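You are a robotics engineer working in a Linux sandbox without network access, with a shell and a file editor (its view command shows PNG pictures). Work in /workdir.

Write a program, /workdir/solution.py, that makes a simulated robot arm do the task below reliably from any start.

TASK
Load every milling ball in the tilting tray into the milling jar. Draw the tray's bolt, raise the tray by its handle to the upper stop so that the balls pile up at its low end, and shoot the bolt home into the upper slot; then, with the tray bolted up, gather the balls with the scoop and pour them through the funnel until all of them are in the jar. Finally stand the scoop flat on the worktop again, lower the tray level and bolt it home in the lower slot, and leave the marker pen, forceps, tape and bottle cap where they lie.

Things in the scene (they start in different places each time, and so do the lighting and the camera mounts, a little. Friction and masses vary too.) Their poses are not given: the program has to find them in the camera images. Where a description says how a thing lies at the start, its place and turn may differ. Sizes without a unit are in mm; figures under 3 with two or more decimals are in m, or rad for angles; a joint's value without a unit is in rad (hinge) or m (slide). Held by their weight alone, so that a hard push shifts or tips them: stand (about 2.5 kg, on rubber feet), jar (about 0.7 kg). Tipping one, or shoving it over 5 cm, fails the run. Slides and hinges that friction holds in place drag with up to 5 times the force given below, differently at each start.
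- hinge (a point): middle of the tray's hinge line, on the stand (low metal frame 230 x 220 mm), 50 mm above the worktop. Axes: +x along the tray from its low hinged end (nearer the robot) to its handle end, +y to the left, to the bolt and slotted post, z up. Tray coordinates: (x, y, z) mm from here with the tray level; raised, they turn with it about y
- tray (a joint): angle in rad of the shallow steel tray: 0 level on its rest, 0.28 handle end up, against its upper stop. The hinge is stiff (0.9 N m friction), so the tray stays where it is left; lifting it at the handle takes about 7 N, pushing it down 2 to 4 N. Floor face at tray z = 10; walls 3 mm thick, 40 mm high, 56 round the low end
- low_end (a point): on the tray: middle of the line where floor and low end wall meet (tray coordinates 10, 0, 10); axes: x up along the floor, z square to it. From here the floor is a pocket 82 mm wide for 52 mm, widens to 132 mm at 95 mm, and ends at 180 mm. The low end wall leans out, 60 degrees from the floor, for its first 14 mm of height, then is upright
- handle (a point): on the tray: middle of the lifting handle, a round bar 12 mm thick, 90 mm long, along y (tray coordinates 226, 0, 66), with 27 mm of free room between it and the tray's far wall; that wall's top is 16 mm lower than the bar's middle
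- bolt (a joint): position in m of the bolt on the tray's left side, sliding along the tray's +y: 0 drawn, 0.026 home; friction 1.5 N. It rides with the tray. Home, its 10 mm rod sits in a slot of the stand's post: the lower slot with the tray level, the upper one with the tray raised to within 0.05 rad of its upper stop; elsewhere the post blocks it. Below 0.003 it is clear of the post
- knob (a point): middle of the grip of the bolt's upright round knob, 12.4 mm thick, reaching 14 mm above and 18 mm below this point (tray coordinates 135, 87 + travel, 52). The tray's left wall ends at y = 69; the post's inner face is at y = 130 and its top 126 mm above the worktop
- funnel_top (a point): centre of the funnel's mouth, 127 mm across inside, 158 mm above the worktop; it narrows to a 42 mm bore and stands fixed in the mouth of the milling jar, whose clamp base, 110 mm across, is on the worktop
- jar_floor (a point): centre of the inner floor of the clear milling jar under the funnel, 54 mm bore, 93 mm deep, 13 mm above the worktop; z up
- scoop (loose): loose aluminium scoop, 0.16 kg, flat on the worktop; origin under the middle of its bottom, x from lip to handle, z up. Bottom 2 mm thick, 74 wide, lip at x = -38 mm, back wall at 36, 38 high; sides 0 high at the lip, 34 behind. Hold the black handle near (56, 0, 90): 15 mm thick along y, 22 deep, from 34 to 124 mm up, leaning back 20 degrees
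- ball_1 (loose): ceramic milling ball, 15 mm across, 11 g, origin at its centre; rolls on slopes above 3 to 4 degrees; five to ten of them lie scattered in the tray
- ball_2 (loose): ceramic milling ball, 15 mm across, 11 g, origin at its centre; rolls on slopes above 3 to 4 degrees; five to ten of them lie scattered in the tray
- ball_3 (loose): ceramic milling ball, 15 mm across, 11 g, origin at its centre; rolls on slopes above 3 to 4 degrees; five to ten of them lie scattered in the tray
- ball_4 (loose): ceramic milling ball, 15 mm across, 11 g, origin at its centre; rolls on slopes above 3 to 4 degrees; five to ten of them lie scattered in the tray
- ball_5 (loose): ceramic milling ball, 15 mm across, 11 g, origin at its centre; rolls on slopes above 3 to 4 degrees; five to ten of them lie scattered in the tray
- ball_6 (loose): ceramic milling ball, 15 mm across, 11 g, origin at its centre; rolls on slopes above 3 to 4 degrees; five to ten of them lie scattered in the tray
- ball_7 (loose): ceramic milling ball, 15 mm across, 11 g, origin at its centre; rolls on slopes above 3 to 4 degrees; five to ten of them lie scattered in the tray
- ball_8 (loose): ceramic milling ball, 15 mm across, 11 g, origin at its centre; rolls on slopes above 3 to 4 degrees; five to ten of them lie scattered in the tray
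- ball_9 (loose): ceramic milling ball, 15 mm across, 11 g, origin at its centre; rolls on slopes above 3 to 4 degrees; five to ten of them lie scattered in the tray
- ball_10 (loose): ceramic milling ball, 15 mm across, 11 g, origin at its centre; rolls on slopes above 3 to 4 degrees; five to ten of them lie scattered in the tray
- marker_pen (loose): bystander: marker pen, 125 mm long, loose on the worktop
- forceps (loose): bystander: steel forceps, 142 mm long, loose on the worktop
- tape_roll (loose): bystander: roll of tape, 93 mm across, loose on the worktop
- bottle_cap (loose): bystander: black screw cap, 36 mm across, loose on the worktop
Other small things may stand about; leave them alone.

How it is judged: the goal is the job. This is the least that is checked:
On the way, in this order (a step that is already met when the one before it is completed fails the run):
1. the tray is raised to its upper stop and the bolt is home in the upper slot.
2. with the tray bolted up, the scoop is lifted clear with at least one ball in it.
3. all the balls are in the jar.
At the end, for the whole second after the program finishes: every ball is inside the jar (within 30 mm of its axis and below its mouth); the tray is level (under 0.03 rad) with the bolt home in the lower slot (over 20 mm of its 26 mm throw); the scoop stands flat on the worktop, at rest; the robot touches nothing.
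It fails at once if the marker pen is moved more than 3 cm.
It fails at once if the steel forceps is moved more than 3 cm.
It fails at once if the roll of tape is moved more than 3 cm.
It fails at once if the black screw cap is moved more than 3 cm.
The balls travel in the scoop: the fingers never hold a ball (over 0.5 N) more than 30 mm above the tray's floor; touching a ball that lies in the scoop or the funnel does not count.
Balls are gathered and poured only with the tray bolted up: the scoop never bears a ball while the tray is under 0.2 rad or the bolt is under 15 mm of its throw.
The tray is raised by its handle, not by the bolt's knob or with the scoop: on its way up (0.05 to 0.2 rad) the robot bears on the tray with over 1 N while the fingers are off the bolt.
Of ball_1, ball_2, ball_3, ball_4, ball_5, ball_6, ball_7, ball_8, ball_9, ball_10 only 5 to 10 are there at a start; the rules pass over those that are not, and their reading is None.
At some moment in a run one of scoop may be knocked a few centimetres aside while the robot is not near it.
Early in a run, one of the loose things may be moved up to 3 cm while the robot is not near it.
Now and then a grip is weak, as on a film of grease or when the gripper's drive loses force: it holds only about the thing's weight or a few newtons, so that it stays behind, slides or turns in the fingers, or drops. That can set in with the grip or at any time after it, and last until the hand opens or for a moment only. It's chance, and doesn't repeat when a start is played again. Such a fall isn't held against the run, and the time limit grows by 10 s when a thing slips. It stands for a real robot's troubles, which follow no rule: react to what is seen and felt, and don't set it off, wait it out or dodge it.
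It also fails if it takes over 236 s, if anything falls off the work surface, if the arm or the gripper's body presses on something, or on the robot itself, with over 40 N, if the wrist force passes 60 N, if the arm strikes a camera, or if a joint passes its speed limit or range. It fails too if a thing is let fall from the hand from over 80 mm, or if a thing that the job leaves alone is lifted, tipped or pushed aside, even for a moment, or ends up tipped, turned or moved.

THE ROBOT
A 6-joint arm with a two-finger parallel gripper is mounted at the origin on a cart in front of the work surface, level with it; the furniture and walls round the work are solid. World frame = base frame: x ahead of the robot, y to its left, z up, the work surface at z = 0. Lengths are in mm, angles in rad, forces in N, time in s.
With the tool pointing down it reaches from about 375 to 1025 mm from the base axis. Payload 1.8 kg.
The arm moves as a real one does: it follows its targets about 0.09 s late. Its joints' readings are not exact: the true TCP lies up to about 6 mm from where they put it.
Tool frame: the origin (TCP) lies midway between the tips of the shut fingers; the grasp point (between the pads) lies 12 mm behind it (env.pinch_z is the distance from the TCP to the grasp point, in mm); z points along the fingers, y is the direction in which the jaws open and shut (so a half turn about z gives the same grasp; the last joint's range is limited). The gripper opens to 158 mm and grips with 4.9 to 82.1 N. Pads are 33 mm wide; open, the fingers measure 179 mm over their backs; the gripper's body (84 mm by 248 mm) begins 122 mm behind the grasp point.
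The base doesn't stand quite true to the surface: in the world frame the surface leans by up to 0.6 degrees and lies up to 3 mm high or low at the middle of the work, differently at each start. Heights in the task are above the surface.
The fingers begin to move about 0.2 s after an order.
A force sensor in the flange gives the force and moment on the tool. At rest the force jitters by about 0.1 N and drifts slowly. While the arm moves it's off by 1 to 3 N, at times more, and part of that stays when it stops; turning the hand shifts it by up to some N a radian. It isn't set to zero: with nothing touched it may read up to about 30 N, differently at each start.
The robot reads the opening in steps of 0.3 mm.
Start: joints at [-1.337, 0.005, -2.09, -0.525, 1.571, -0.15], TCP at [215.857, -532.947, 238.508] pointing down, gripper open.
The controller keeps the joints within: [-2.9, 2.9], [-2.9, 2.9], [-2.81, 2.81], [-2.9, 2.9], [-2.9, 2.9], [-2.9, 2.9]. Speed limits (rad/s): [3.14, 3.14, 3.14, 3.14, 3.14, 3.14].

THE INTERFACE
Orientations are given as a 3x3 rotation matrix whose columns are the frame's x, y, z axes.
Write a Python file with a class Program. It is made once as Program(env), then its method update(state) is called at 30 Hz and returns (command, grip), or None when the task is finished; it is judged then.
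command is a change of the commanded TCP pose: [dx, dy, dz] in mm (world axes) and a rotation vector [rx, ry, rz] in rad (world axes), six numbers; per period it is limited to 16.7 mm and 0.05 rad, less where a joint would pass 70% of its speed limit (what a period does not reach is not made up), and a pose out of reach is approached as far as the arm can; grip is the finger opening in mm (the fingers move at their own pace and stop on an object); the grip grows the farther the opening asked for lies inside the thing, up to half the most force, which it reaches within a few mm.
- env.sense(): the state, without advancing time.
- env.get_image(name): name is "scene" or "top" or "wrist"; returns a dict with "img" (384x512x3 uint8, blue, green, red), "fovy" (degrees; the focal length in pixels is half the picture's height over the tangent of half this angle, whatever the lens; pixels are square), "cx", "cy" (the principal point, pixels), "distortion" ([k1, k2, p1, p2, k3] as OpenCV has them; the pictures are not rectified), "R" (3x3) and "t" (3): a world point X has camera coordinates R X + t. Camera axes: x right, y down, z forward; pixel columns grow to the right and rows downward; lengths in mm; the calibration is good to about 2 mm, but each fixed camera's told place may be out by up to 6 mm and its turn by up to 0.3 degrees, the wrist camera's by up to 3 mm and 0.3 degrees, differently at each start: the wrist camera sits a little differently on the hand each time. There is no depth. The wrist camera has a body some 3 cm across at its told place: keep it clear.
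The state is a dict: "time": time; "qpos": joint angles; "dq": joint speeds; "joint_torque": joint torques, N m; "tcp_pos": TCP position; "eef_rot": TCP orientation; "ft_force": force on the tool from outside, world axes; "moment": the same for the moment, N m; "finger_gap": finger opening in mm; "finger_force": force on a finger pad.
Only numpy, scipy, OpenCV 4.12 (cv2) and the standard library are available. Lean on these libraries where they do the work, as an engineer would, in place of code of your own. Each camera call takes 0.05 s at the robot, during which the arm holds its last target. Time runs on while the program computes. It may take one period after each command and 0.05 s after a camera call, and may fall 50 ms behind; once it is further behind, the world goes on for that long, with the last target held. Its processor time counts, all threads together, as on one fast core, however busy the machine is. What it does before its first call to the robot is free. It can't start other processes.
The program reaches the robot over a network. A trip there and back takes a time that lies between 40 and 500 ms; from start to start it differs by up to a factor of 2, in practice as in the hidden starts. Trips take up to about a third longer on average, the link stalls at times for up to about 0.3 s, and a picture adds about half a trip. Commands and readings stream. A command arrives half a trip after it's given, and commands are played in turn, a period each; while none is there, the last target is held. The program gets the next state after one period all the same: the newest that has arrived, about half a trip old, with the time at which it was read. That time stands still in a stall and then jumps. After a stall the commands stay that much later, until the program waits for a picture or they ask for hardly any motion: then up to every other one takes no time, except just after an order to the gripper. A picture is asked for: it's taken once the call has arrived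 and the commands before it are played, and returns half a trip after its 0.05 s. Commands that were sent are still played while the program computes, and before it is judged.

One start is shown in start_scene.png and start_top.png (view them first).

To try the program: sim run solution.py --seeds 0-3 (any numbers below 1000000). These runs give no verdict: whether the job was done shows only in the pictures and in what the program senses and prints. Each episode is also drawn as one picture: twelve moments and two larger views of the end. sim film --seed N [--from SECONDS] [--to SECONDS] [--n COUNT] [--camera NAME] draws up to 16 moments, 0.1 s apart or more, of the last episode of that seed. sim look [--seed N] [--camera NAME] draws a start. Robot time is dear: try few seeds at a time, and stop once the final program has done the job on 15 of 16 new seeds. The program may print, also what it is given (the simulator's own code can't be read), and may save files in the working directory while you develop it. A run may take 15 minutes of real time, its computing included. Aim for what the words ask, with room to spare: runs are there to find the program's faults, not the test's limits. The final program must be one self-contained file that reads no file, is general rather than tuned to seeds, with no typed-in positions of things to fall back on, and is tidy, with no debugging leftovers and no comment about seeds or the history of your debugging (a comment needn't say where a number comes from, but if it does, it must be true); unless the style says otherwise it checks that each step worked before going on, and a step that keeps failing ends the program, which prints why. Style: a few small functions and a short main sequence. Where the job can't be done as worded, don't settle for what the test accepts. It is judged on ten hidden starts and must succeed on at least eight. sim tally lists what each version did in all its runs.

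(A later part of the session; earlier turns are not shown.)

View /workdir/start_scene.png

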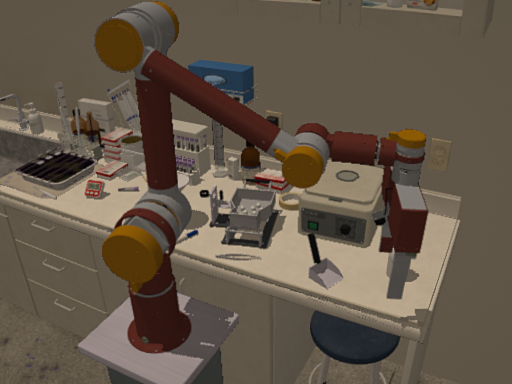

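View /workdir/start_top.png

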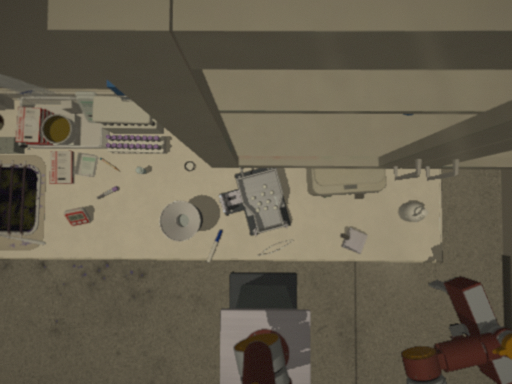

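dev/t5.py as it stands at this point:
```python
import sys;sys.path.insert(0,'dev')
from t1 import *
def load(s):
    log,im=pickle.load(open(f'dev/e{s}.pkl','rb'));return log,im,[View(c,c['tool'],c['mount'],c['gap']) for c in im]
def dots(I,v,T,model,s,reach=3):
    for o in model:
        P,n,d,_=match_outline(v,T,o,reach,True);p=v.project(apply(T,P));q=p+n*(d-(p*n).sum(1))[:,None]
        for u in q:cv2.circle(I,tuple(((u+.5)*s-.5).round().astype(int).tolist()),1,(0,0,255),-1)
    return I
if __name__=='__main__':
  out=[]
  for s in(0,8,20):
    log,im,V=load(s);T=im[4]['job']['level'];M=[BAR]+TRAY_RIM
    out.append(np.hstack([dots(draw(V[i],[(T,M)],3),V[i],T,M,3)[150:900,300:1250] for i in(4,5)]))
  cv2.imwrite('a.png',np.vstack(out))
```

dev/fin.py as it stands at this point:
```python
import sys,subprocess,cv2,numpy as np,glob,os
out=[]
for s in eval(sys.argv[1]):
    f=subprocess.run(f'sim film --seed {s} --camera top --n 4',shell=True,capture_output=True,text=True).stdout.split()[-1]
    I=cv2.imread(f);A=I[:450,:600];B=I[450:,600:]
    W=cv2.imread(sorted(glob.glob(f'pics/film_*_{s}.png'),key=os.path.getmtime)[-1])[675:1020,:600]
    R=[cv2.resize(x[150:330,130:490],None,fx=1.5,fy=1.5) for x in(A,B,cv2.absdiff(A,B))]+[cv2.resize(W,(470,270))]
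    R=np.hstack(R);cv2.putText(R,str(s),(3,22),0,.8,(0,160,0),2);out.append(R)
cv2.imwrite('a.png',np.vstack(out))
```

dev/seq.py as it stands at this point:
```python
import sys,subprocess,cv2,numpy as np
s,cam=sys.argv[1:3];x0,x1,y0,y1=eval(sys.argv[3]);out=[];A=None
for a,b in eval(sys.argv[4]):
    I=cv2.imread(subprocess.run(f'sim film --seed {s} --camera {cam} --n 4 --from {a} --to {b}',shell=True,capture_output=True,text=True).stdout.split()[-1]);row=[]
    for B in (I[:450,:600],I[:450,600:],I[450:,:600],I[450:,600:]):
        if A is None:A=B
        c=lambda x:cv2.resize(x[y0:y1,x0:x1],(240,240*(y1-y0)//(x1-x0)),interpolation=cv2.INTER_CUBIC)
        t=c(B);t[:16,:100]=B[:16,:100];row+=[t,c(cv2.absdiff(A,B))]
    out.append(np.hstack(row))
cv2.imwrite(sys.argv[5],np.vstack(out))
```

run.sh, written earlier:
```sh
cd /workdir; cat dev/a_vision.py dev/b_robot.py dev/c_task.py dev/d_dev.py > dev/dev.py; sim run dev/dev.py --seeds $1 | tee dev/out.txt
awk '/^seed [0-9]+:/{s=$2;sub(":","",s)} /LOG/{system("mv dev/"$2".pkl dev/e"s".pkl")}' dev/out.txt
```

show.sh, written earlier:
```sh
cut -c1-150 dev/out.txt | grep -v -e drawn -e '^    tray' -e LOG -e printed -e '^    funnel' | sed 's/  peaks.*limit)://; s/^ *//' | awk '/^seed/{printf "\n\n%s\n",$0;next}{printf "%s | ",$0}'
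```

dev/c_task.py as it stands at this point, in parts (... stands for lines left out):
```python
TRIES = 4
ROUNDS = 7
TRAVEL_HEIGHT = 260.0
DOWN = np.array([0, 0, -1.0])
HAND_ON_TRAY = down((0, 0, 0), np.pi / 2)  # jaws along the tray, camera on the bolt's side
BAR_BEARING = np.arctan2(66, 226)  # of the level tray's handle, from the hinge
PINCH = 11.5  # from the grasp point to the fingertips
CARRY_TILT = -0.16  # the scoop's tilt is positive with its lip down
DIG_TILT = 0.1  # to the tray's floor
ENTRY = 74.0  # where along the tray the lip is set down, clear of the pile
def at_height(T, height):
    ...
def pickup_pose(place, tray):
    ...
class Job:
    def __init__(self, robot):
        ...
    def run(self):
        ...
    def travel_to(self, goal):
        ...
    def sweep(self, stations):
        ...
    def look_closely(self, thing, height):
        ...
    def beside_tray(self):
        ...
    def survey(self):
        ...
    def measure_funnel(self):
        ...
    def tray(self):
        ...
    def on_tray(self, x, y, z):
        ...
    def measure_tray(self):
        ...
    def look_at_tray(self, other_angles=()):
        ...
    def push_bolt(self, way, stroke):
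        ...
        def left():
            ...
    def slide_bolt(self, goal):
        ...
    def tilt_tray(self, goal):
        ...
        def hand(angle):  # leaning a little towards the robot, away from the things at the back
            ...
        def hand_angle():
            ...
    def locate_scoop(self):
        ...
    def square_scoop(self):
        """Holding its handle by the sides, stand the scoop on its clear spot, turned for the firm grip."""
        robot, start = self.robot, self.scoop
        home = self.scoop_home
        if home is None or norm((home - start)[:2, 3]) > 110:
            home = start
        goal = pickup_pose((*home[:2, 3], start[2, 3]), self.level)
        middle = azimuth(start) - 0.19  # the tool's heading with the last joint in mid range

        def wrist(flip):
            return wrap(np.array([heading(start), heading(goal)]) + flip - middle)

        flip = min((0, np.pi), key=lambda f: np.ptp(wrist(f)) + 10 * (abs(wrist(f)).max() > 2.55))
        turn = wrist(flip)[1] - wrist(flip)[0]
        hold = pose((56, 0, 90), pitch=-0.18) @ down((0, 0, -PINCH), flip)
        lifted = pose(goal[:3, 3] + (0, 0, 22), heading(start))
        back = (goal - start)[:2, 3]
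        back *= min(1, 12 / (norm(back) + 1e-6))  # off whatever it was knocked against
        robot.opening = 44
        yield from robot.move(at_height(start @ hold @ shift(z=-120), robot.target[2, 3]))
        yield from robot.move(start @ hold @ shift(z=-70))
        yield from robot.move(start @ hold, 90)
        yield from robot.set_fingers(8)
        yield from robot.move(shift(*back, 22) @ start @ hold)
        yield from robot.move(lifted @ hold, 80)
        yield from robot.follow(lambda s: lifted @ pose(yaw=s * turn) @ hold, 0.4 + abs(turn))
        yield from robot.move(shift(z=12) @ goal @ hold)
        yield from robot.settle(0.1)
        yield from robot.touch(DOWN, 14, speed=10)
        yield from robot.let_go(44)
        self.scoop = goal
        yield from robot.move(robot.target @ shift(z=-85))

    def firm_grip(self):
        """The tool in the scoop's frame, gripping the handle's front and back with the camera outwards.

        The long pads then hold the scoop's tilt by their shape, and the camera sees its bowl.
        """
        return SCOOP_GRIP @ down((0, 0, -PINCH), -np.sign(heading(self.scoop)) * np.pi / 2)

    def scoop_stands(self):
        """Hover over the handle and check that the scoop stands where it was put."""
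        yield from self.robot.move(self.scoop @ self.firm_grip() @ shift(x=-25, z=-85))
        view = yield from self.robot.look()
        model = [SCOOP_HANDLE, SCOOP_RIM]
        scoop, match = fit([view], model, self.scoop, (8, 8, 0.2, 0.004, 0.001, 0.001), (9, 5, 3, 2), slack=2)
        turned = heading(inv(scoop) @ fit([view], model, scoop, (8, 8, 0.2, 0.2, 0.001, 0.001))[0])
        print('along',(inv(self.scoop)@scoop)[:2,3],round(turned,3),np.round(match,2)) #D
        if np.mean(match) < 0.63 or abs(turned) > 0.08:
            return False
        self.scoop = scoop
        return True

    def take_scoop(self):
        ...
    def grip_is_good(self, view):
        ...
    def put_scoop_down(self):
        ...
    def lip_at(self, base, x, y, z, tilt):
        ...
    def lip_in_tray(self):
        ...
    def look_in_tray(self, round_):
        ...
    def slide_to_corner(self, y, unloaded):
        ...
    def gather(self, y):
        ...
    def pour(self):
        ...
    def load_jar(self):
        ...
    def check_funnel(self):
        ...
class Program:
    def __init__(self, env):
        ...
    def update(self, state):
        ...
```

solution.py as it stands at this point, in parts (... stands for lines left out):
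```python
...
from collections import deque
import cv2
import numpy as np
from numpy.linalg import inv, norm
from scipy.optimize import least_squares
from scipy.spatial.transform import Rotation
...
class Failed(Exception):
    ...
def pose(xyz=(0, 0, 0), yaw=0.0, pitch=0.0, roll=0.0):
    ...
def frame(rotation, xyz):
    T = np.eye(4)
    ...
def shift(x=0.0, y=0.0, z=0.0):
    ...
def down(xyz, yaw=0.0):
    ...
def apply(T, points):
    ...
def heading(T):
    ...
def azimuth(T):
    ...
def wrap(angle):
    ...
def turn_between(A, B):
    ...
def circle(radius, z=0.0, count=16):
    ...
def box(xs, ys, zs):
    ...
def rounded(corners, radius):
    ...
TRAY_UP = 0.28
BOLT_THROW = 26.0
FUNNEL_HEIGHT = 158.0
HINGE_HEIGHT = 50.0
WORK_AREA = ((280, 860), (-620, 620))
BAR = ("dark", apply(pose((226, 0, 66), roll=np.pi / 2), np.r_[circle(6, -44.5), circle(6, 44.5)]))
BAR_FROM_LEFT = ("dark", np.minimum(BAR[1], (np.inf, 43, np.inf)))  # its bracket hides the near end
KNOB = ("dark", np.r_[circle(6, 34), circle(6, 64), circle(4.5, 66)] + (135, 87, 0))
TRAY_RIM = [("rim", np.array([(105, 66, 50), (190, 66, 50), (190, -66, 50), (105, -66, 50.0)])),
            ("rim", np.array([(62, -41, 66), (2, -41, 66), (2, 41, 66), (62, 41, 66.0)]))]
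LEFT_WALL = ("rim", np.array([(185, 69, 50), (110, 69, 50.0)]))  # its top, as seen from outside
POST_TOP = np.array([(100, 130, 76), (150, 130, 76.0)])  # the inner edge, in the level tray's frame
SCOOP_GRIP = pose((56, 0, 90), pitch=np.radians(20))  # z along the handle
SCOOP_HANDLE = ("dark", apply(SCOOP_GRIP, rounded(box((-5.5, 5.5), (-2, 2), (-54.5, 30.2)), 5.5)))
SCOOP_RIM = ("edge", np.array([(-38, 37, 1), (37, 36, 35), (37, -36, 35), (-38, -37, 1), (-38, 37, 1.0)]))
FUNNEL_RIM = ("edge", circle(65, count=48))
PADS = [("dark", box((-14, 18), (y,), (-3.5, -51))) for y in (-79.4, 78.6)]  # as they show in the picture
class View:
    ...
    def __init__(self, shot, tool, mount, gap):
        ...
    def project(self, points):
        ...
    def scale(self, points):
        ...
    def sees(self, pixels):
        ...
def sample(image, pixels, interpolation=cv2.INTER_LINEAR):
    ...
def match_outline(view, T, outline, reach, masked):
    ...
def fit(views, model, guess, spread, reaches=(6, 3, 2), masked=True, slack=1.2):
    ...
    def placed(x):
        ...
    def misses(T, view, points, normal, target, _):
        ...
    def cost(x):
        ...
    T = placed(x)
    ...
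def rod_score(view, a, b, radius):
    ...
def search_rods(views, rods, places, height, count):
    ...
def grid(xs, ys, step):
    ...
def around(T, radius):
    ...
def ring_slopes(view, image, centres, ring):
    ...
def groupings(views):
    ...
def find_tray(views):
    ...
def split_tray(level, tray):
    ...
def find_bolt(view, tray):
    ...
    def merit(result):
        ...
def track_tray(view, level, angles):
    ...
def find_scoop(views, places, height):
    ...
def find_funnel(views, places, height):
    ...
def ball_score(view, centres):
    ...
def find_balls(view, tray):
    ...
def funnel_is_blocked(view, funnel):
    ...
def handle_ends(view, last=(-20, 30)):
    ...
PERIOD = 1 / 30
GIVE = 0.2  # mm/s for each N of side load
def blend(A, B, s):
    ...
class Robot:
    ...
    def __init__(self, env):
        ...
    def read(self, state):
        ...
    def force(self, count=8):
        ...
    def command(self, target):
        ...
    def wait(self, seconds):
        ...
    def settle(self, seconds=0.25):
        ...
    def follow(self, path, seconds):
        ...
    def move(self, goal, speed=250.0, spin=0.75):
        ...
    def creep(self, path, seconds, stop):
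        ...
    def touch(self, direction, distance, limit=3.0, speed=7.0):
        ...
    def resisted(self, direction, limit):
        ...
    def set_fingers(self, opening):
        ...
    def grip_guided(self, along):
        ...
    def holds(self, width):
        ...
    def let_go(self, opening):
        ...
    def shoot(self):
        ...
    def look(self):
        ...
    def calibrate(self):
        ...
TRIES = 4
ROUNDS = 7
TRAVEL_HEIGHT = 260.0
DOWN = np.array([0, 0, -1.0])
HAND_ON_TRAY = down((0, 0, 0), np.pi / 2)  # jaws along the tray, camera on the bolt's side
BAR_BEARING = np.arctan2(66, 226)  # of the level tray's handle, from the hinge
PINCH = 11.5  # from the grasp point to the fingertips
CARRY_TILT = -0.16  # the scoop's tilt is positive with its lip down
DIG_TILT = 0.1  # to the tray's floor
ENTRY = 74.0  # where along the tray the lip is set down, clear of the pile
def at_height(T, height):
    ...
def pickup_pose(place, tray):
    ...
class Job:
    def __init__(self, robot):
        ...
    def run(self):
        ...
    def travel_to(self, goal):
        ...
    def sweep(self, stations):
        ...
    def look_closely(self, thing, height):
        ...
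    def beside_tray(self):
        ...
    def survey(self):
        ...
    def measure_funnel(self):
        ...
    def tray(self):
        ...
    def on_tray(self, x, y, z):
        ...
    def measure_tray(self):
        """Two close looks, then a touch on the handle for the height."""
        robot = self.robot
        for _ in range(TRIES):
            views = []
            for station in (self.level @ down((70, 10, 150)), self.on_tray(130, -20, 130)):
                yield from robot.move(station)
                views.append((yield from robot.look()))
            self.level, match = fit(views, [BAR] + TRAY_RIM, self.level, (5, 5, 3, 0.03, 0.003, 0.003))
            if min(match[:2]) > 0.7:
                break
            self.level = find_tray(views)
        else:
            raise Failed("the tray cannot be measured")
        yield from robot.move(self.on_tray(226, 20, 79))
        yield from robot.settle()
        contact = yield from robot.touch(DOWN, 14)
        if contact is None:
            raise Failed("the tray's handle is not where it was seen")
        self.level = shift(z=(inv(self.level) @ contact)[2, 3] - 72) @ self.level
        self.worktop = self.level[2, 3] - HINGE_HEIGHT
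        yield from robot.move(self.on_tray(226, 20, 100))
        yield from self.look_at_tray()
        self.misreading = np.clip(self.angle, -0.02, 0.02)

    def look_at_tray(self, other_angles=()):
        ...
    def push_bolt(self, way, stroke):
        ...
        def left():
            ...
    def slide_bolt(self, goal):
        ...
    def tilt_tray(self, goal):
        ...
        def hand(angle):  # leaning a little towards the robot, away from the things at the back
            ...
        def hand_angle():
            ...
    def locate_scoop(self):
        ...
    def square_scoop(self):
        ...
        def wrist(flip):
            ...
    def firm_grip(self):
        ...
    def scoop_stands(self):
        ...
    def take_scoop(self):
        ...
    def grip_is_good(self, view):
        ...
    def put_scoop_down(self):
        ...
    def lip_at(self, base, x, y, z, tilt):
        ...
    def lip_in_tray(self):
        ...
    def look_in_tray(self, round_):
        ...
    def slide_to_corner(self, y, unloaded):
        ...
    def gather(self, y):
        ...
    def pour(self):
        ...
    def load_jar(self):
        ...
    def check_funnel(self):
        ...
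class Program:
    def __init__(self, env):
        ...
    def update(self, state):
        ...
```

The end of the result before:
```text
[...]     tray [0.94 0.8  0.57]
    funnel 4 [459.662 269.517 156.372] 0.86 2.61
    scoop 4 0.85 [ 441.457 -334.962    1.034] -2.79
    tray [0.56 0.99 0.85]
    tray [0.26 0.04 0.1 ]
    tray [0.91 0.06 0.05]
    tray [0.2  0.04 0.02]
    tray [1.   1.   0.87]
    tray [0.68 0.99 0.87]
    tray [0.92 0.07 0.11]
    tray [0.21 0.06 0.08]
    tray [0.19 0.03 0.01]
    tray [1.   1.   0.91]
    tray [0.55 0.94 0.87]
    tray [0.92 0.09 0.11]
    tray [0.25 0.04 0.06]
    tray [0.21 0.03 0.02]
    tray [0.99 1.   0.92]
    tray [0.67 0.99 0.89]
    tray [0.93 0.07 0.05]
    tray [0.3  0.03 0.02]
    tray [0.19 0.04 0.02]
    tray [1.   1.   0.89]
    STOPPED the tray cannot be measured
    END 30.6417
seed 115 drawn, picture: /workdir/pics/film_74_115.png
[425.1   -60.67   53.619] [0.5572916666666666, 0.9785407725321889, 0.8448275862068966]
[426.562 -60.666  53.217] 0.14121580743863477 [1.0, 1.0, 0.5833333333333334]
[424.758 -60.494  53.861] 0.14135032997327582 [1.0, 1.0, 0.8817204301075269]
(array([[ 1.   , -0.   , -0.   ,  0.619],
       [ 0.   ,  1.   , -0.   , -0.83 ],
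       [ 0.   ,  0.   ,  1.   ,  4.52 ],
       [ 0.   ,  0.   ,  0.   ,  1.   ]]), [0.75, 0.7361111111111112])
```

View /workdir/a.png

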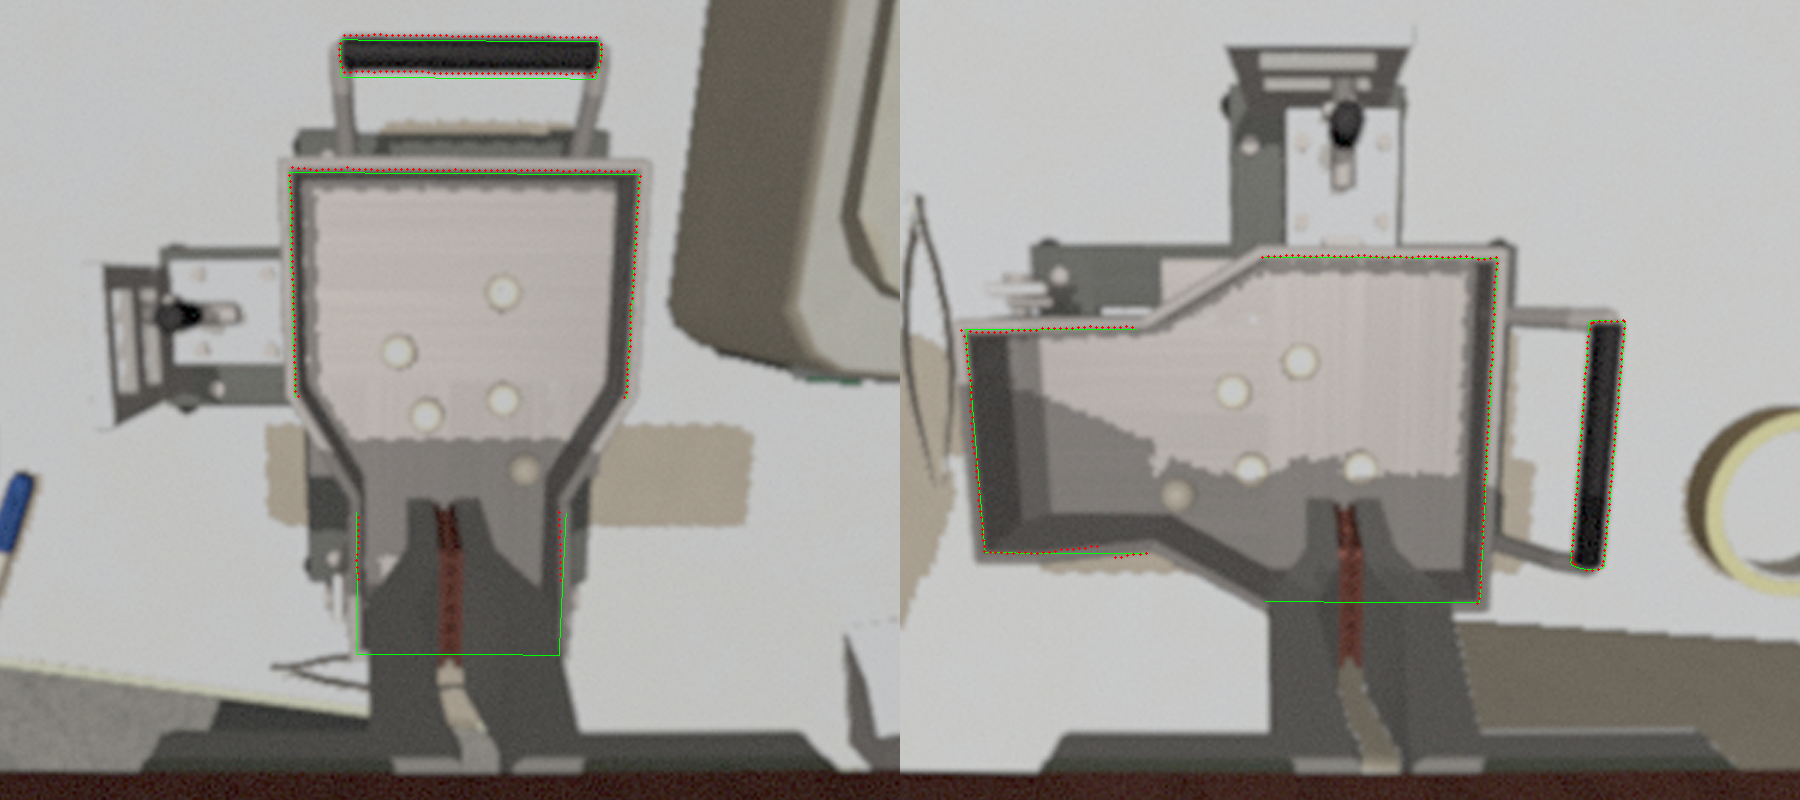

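```bash
cd /workdir; python3 - <<'E'
p='dev/c_task.py';s=open(p).read()
s=s.replace('''(5, 5, 3, 0.03, 0.003, 0.003))
            if min(match[:2]) > 0.7:''','''(5, 5, 3, 0.03, 0.003, 0.003), slack=2)
            if np.mean(match) > 0.7:''')
open(p,'w').write(s)
import sys;sys.path.insert(0,'dev')
from t5 import *
M=[BAR]+TRAY_RIM;rng=np.random.default_rng(1);Tr=[];F=[]
for s in(115,111,112,110,109,104,103,2,5,6,7,9,10,12,16,30,31):
    log,im,V=load(s);f=lambda T:fit(V[5:7],M,T,(5, 5, 3, 0.03, 0.003, 0.003),slack=2)
    T,m=f(im[5]['job']['level']);Tr.append(np.mean(m))
    for k in range(6):
        T2,m=f(T@shift(*rng.uniform(-25,25,2)))
        if norm((T2-T)[:3,3])>3:F.append(np.mean(m))
print(np.sort(Tr)[:4],np.sort(F)[-4:])
E
cat dev/a_vision.py dev/b_robot.py dev/c_task.py | grep -v '#D' > solution.py; python3 -m pyflakes solution.py; awk 'length>116' solution.py; sim run solution.py --seeds 115,118-120 | grep -v -e drawn -e printed; python3 dev/fin.py 115,118,119,120; sim tally | tail -1
```

View /workdir/a.png

```text
[0.894 0.898 0.901 0.919] [0.675 0.687 0.713 0.744]
seed 115: ran (140.3 s, 5.51 s of it while the program computed)
  peaks (forces smoothed over 0.04 s; joint_speed as a share of its limit): {'wrist_N': 17.69, 'joint_speed': 0.6}
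    Done: the tray is empty and bolted level, and the scoop is back on the worktop.
seed 118: ran (139.62 s, 3.75 s of it while the program computed)
  peaks (forces smoothed over 0.04 s; joint_speed as a share of its limit): {'wrist_N': 17.72, 'joint_speed': 0.55}
    Done: the tray is empty and bolted level, and the scoop is back on the worktop.
seed 119: ran (145.21 s, 4.97 s of it while the program computed)
  peaks (forces smoothed over 0.04 s; joint_speed as a share of its limit): {'wrist_N': 17.61, 'joint_speed': 0.56}
    Done: the tray is empty and bolted level, and the scoop is back on the worktop.
seed 120: ran (139.85 s, 4.51 s of it while the program computed)
  peaks (forces smoothed over 0.04 s; joint_speed as a share of its limit): {'wrist_N': 18.66, 'joint_speed': 0.59}
    Done: the tray is empty and bolted level, and the scoop is back on the worktop.
4 run
version 22, solution.py as it stands: 4 runs, on seeds 115,118-120; peak wrist force 19 N, highest fall 90 mm, largest shift of a thing to be left alone 0 mm
```

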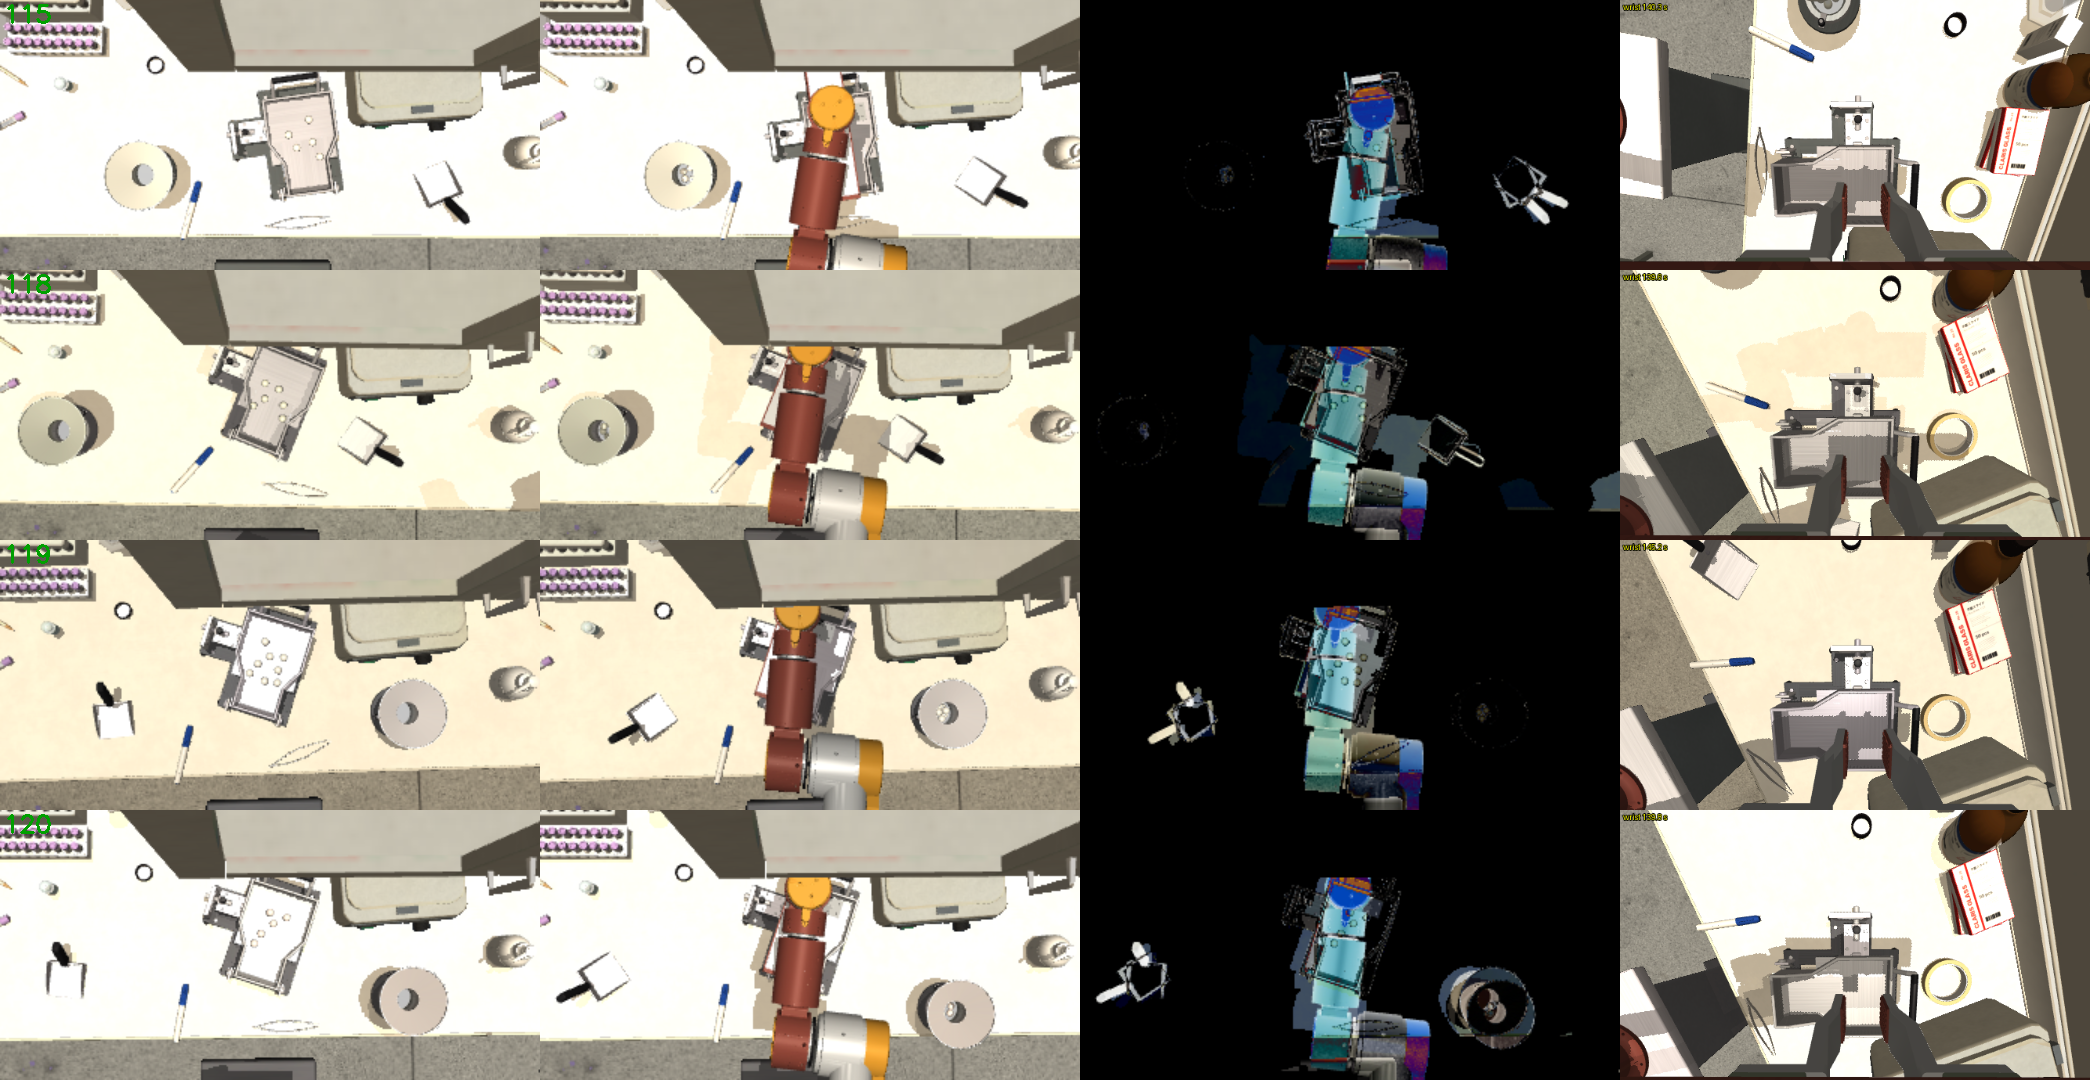

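```bash
cd /workdir; python3 dev/seq.py 120 top 350,460,215,315 '[(0,4.5),(6,15),(30,100)]' b.png; sim run solution.py --seeds 121-124 | grep -v -e drawn -e printed; python3 dev/fin.py 121,122,123,124; sim tally | tail -1
```

View /workdir/b.png

View /workdir/a.png

```text
seed 121: ran (174.81 s, 4.5 s of it while the program computed)
  peaks (forces smoothed over 0.04 s; joint_speed as a share of its limit): {'wrist_N': 19.23, 'joint_speed': 0.56}
    Done: the tray is empty and bolted level, and the scoop is back on the worktop.
seed 122: ran (140.87 s, 4.64 s of it while the program computed)
  peaks (forces smoothed over 0.04 s; joint_speed as a share of its limit): {'wrist_N': 16.68, 'joint_speed': 0.54}
    Done: the tray is empty and bolted level, and the scoop is back on the worktop.
seed 123: stopped at 54.33 s: the force at the wrist passed 60 N (54.33 s, 3.3 s of it while the program computed)
  peaks (forces smoothed over 0.04 s; joint_speed as a share of its limit): {'wrist_N': 62.61, 'joint_speed': 0.45}
seed 124: ran (139.57 s, 4.46 s of it while the program computed)
  peaks (forces smoothed over 0.04 s; joint_speed as a share of its limit): {'wrist_N': 15.7, 'joint_speed': 0.6}
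    Done: the tray is empty and bolted level, and the scoop is back on the worktop.
4 run
version 22, solution.py as it stands: 8 runs, on seeds 115,118-124; peak wrist force 63 N, highest fall 112 mm, largest shift of a thing to be left alone 0 mm
```

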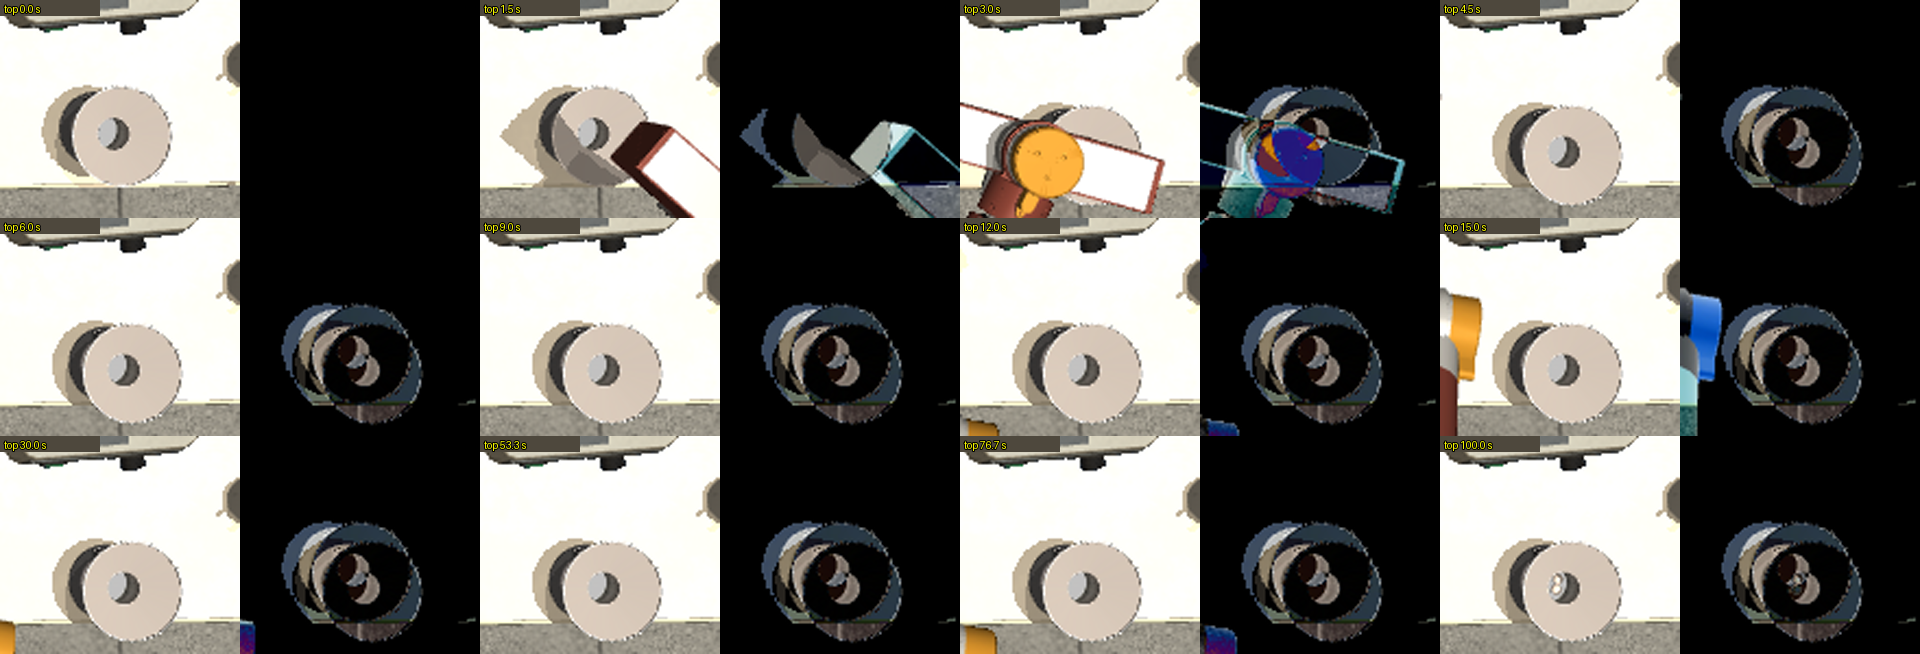

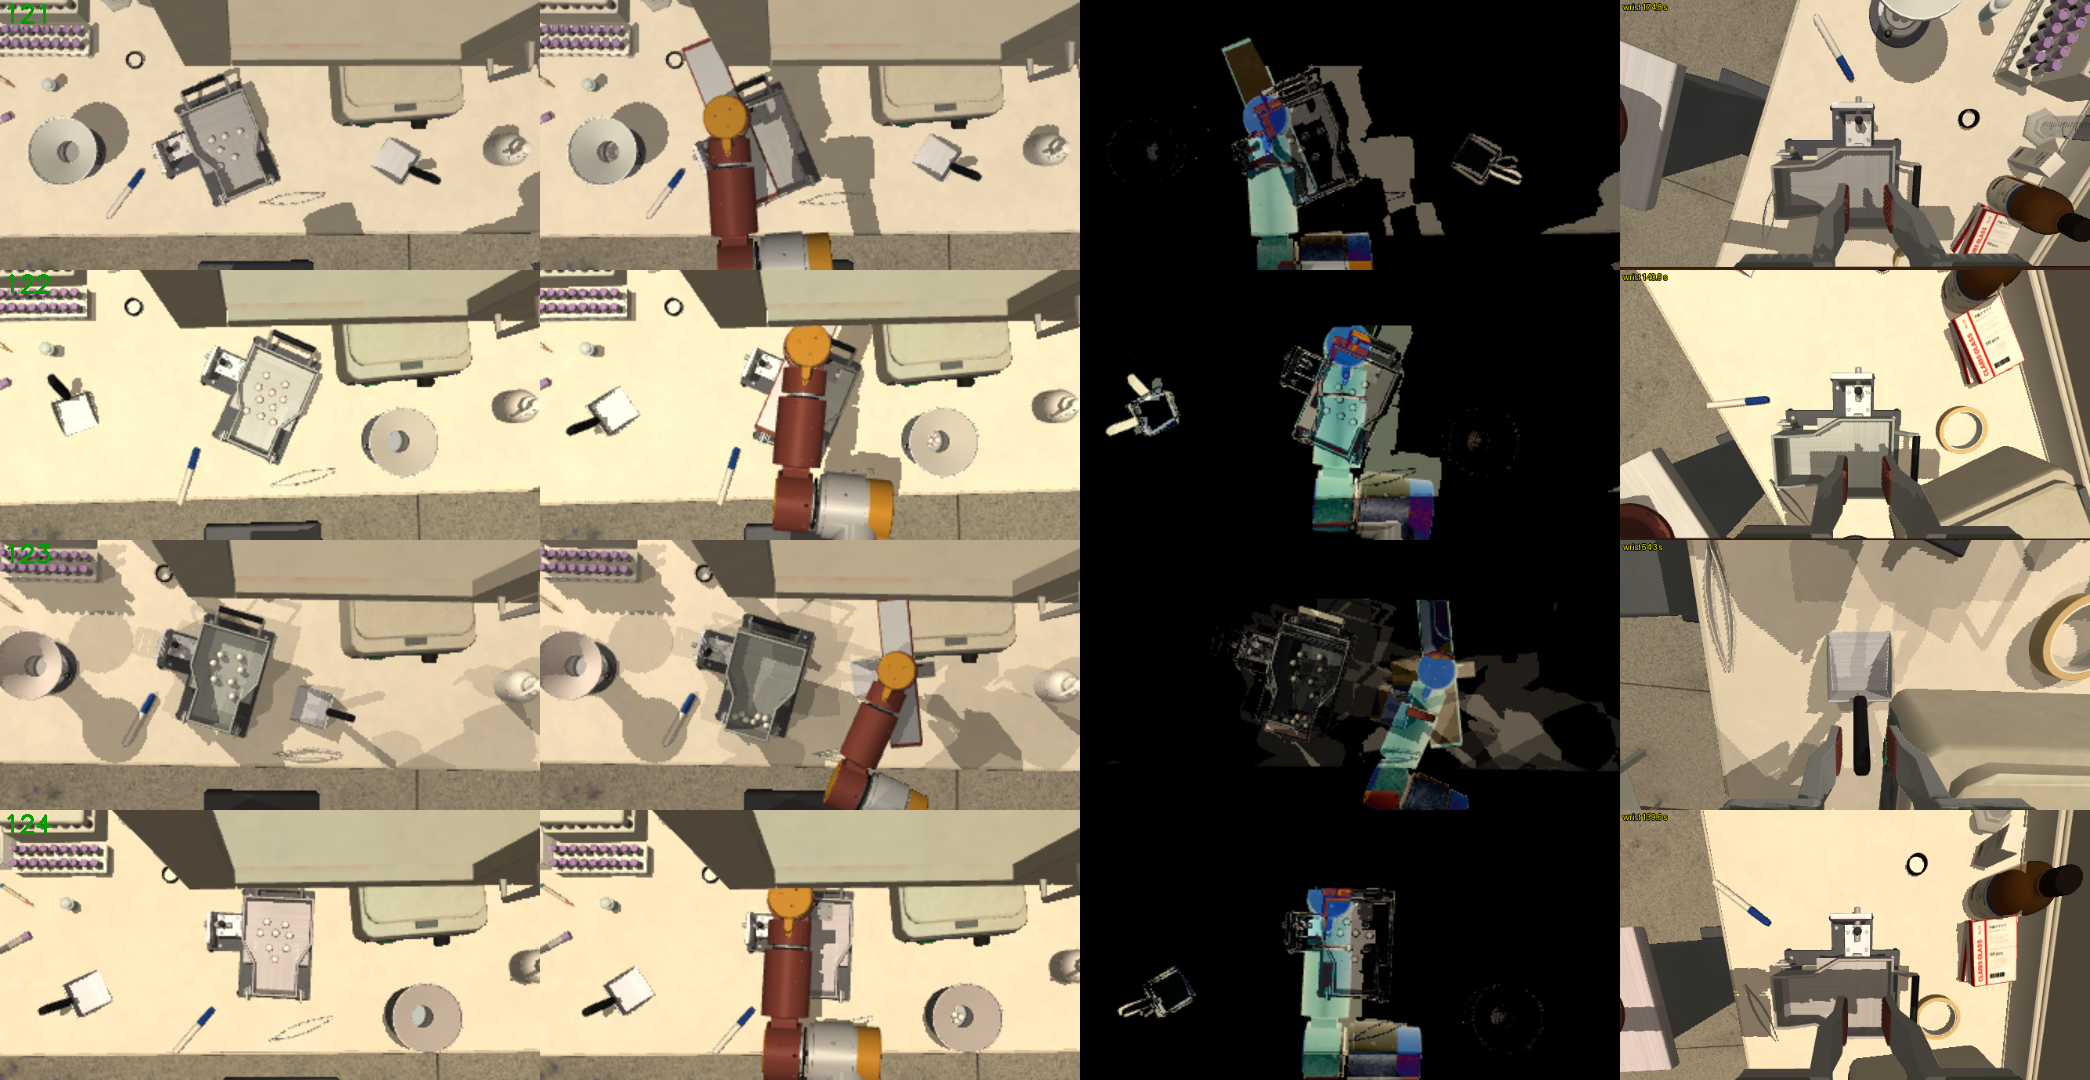

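```bash
cd /workdir; sim film --seed 123 --camera wrist --n 4 --from 52.5 --to 54.3; sim film --seed 123 --camera scene --n 4 --from 50 --to 54.3;  sim film --seed 123 --camera top --n 4 --from 30 --to 48; python3 -c "
import cv2,numpy as np,glob,os
F=[cv2.imread(f) for f in sorted(glob.glob('pics/*'),key=os.path.getmtime)[-3:]]
q=lambda I:(I[:450,:600],I[:450,600:],I[450:,:600],I[450:,600:])
R=lambda x:cv2.resize(x,(500,400),interpolation=cv2.INTER_CUBIC)
cv2.imwrite('a.png',np.vstack([np.hstack([R(x[50:350,120:495]) for x in q(F[0])]),np.hstack([R(x[160:320,270:470]) for x in q(F[1])]),np.hstack([R(x[190:290,300:425]) for x in q(F[2])])]))"
```

View /workdir/a.png

```text
picture: /workdir/pics/part_88_123.png
picture: /workdir/pics/part_89_123.png
picture: /workdir/pics/part_90_123.png
```

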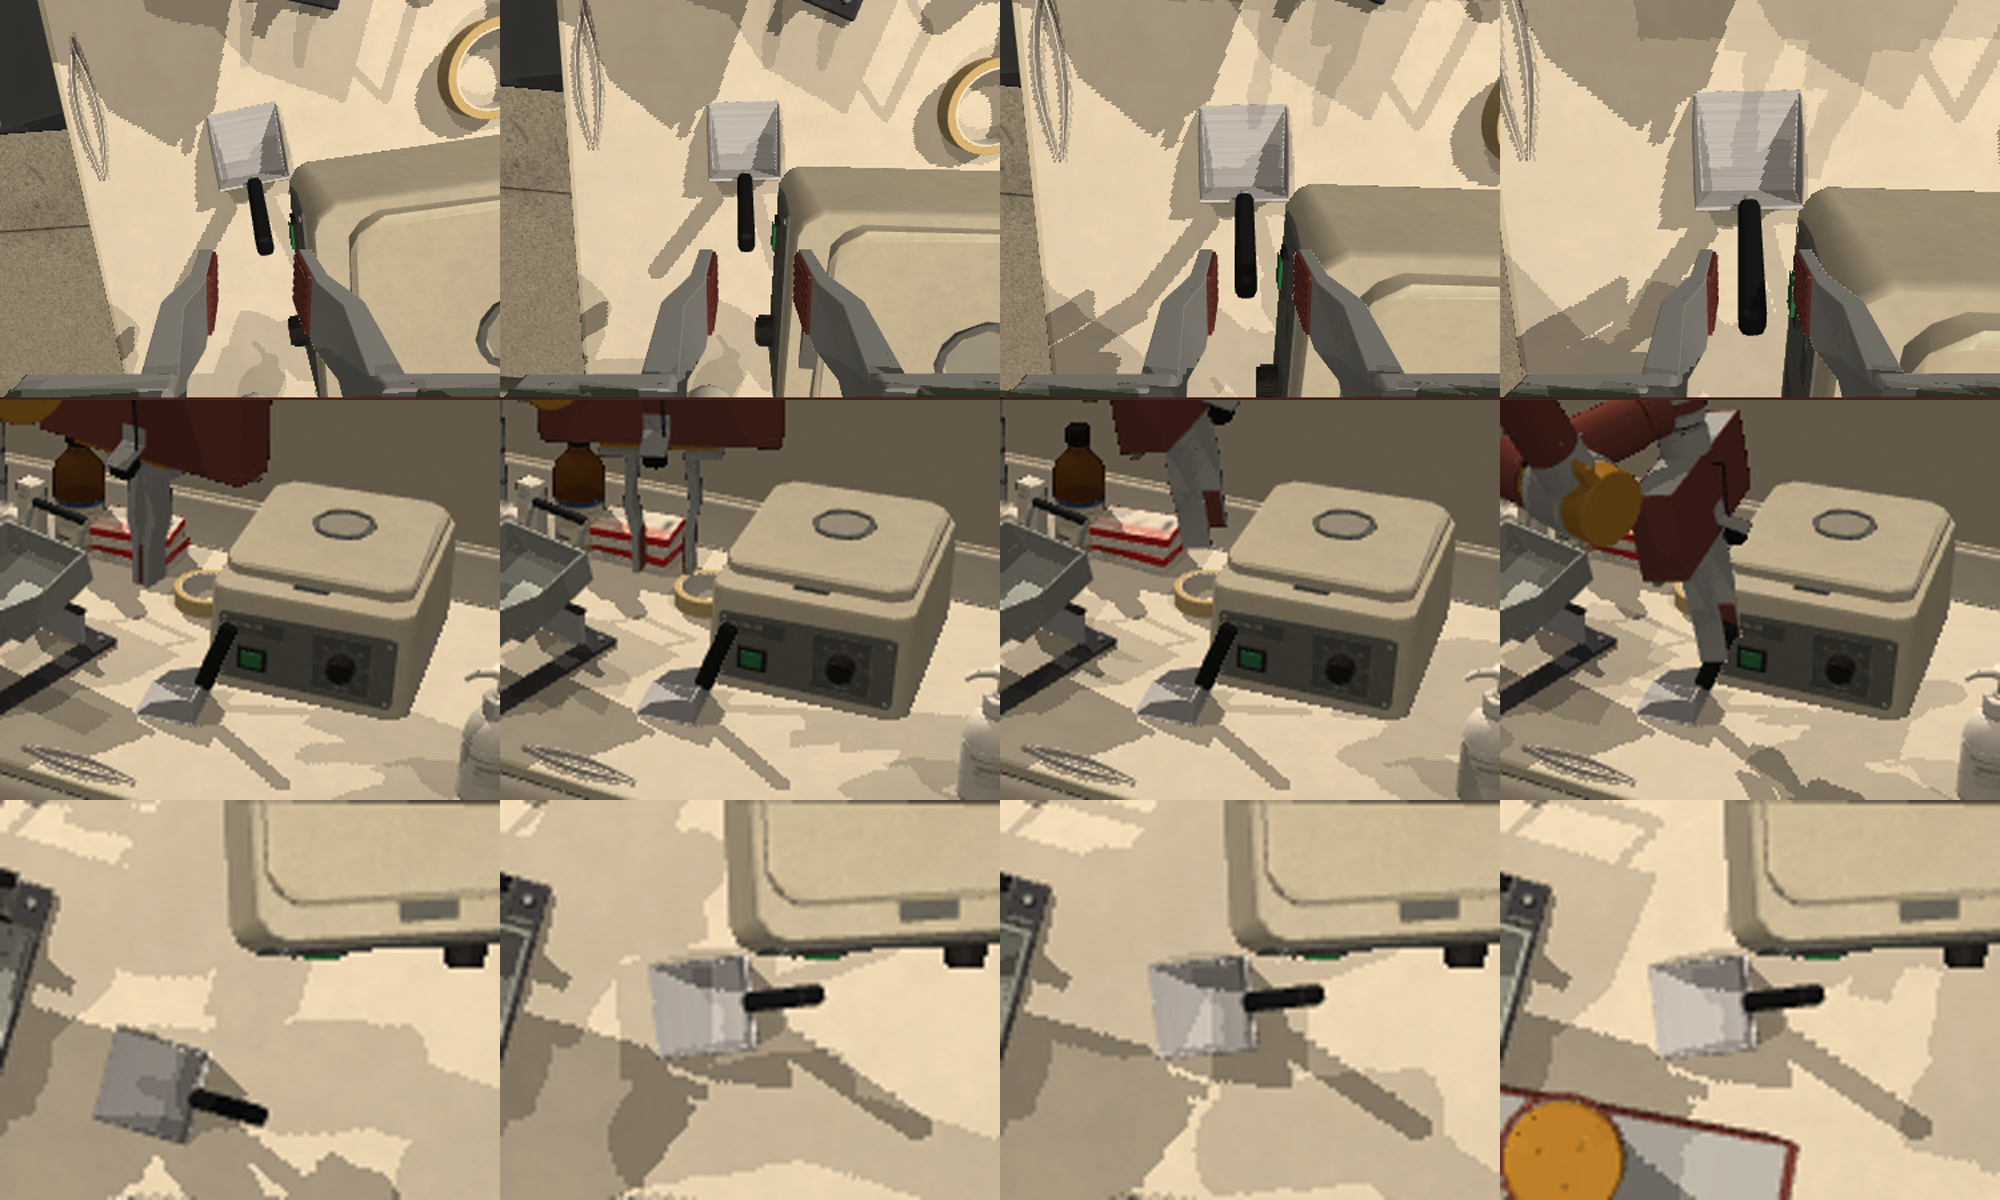

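```bash
cd /workdir; python3 - <<'E'
p='dev/c_task.py';s=open(p).read()
old=s[s.index("        lifted = pose(goal[:3, 3] + (0, 0, 22)"):s.index("        yield from robot.set_fingers(8)")]
new='''        robot.opening = 44
        yield from robot.move(at_height(start @ hold @ shift(z=-120), robot.target[2, 3]))
        # Centred by one more look, the fingers can be kept narrow: the scoop may stand against something tall.
        if (yield from self.scoop_stands(hold @ shift(z=-100))):
            start = self.scoop
            yield from robot.set_fingers(26)
        lifted = pose(goal[:3, 3] + (0, 0, 22), heading(start))
        back = (goal - start)[:2, 3]
        back *= min(1, 12 / (norm(back) + 1e-6))  # off whatever it was knocked against
        yield from robot.move(start @ hold @ shift(z=-70))
        yield from robot.move(start @ hold, 60)
        v=yield from robot.look();print('flip',flip,'resid',(inv(start)@fit([v],[SCOOP_HANDLE],start,(8,8,.2,.004,.001,.001),(9,5,3,2))[0])[:2,3]) #D
'''
s=s.replace(old,new)
s=s.replace('''    def scoop_stands(self):
        """Hover over the handle and check that the scoop stands where it was put."""
        yield from self.robot.move(self.scoop @ self.firm_grip() @ shift(x=-25, z=-85))
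''','''    def scoop_stands(self, hover=None):
        """Hover over the handle, check that the scoop stands as expected and refine its place."""
        if hover is None:
            hover = self.firm_grip() @ shift(x=-25, z=-85)
        yield from self.robot.move(self.scoop @ hover)
''').replace("if np.mean(match) > 0.7:","if np.mean(match) > 0.78:")
open(p,'w').write(s)
E
sh dev/run.sh 123,106,121 >/dev/null; sh dev/show.sh | sed 's/| track[^|]*//g'; sim tally | tail -2 | cut -c1-170
```

```text


seed 123: ran (138.42 s, 5.22 s of it while the program computed)
{'wrist_N': 14.82, 'joint_speed': 0.61} | scoop 4 0.86 [456.674 -86.533   4.876] -1.83 | level [416.449 124.104  58.124] -0.26 [1.   0.99 0.88] touch -1.2 | hand angle 0.287 False | scoop 2 0.95 [ 519.255 -125.144    6.539] -1.47 | along [ 1.317 -1.401] 0.004 [1.   0.94] | flip 0 resid [ 0.564 -0.435] | along [2.528 3.735] -0.02 [1.  0.9] | 66.8417 seat [-20  29] 21.84 | in tray 0.278 [ 0.245 -0.745] [1.   0.88 0.94] | balls [10.0, 33.0, -32.0, -5.0] 1.0 | 80.2167 floor 0.7 y 0.0 corner [-0.224 -0.208  1.33 ] | in tray 0.269 [ 0.074 -0.336] [1.   0.79 0.94] | balls [-3.0] 0.13 | put 0.1 | along [-2.376  2.764] -0.018 [1.   0.93] | throat 0.5484450222516245 | hand angle 0.009 True | Done: the tray is empty and bolted level, and the scoop is back on the worktop. | END 134.75 | 

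seed 106: ran (152.93 s, 5.59 s of it while the program computed)
{'wrist_N': 18.72, 'joint_speed': 0.6} | scoop 4 0.78 [427.939 302.083   2.027] -1.6 | level [424.893  57.578  54.816] -0.12 [0.99 1.   0.94] touch -0.1 | hand angle 0.289 True | scoop 2 0.85 [421.06  265.383   4.509] -1.64 | along [ 0.62  -0.452] 0.0 [1.   0.81] | flip 3.141592653589793 resid [1.497 0.435] | along [ 2.107 -2.238] 0.0 [0.95 0.88] | 74.7167 seat [-22  29] 21.84 | in tray 0.254 [ 0.342 -1.504] [0.99 0.89 0.9 ] | balls [-35.0, -15.0] 0.98 | 89.2083 floor 0.1 y 0.0 corner [-0.387 -0.386 -0.036] | in tray 0.251 [ 0.267 -0.388] [0.99 0.82 0.87] | balls [-32.0, -2.0] 0.19 | put 0.4 | along [-1.795 -2.597] 0.01 [0.9  0.82] | throat 0.39965388457911 | hand angle 0.01 True | Done: the tray is empty and bolted level, and the scoop is back on the worktop. | END 147.725 | 

seed 121: ran (149.12 s, 4.98 s of it while the program computed)
{'wrist_N': 16.55, 'joint_speed': 0.57} | scoop 4 0.79 [ 484.358 -280.831    2.336] -2.15 | level [425.211  37.668  55.803] 0.39 [0.99 1.   0.84] touch -0.8 | hand angle 0.294 False | scoop 2 0.8 [ 526.319 -292.075    4.891] -1.88 | along [-1.789 -1.932] -0.001 [1.   0.78] | flip 3.141592653589793 resid [ 0.988 -0.075] | along [3.245 3.226] 0.01 [1.   0.93] | 70.3583 seat [-20  28] 21.84 | in tray 0.278 [-0.116 -0.549] [1.   0.89 0.93] | balls [-34.0, -18.0, -3.0, 12.0, 35.0] 1.0 | 85.0667 floor 0.5 y 0.0 corner [-0.137 -0.119  0.921] | in tray 0.269 [-0.032 -0.165] [1.   0.8  0.93] | balls [17.0, -34.0] 0.26 | put 0.3 | along [-1.616  2.441] 0.004 [1.   0.97] | throat 0.5390948576007712 | hand angle 0.007 True | Done: the tray is empty and bolted level, and the scoop is back on the worktop. | END 144.925 | 3 run | version 22, solution.py as it stands: 8 runs, on seeds 115,118-124; peak wrist force 63 N, highest fall 112 mm, largest shift of a thing to be left alone 0 mm
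version 23, dev/dev.py: 3 runs, on seeds 106,121,123; peak wrist force 19 N, highest fall 97 mm, largest shift of a thing to be left alone 6 mm
```

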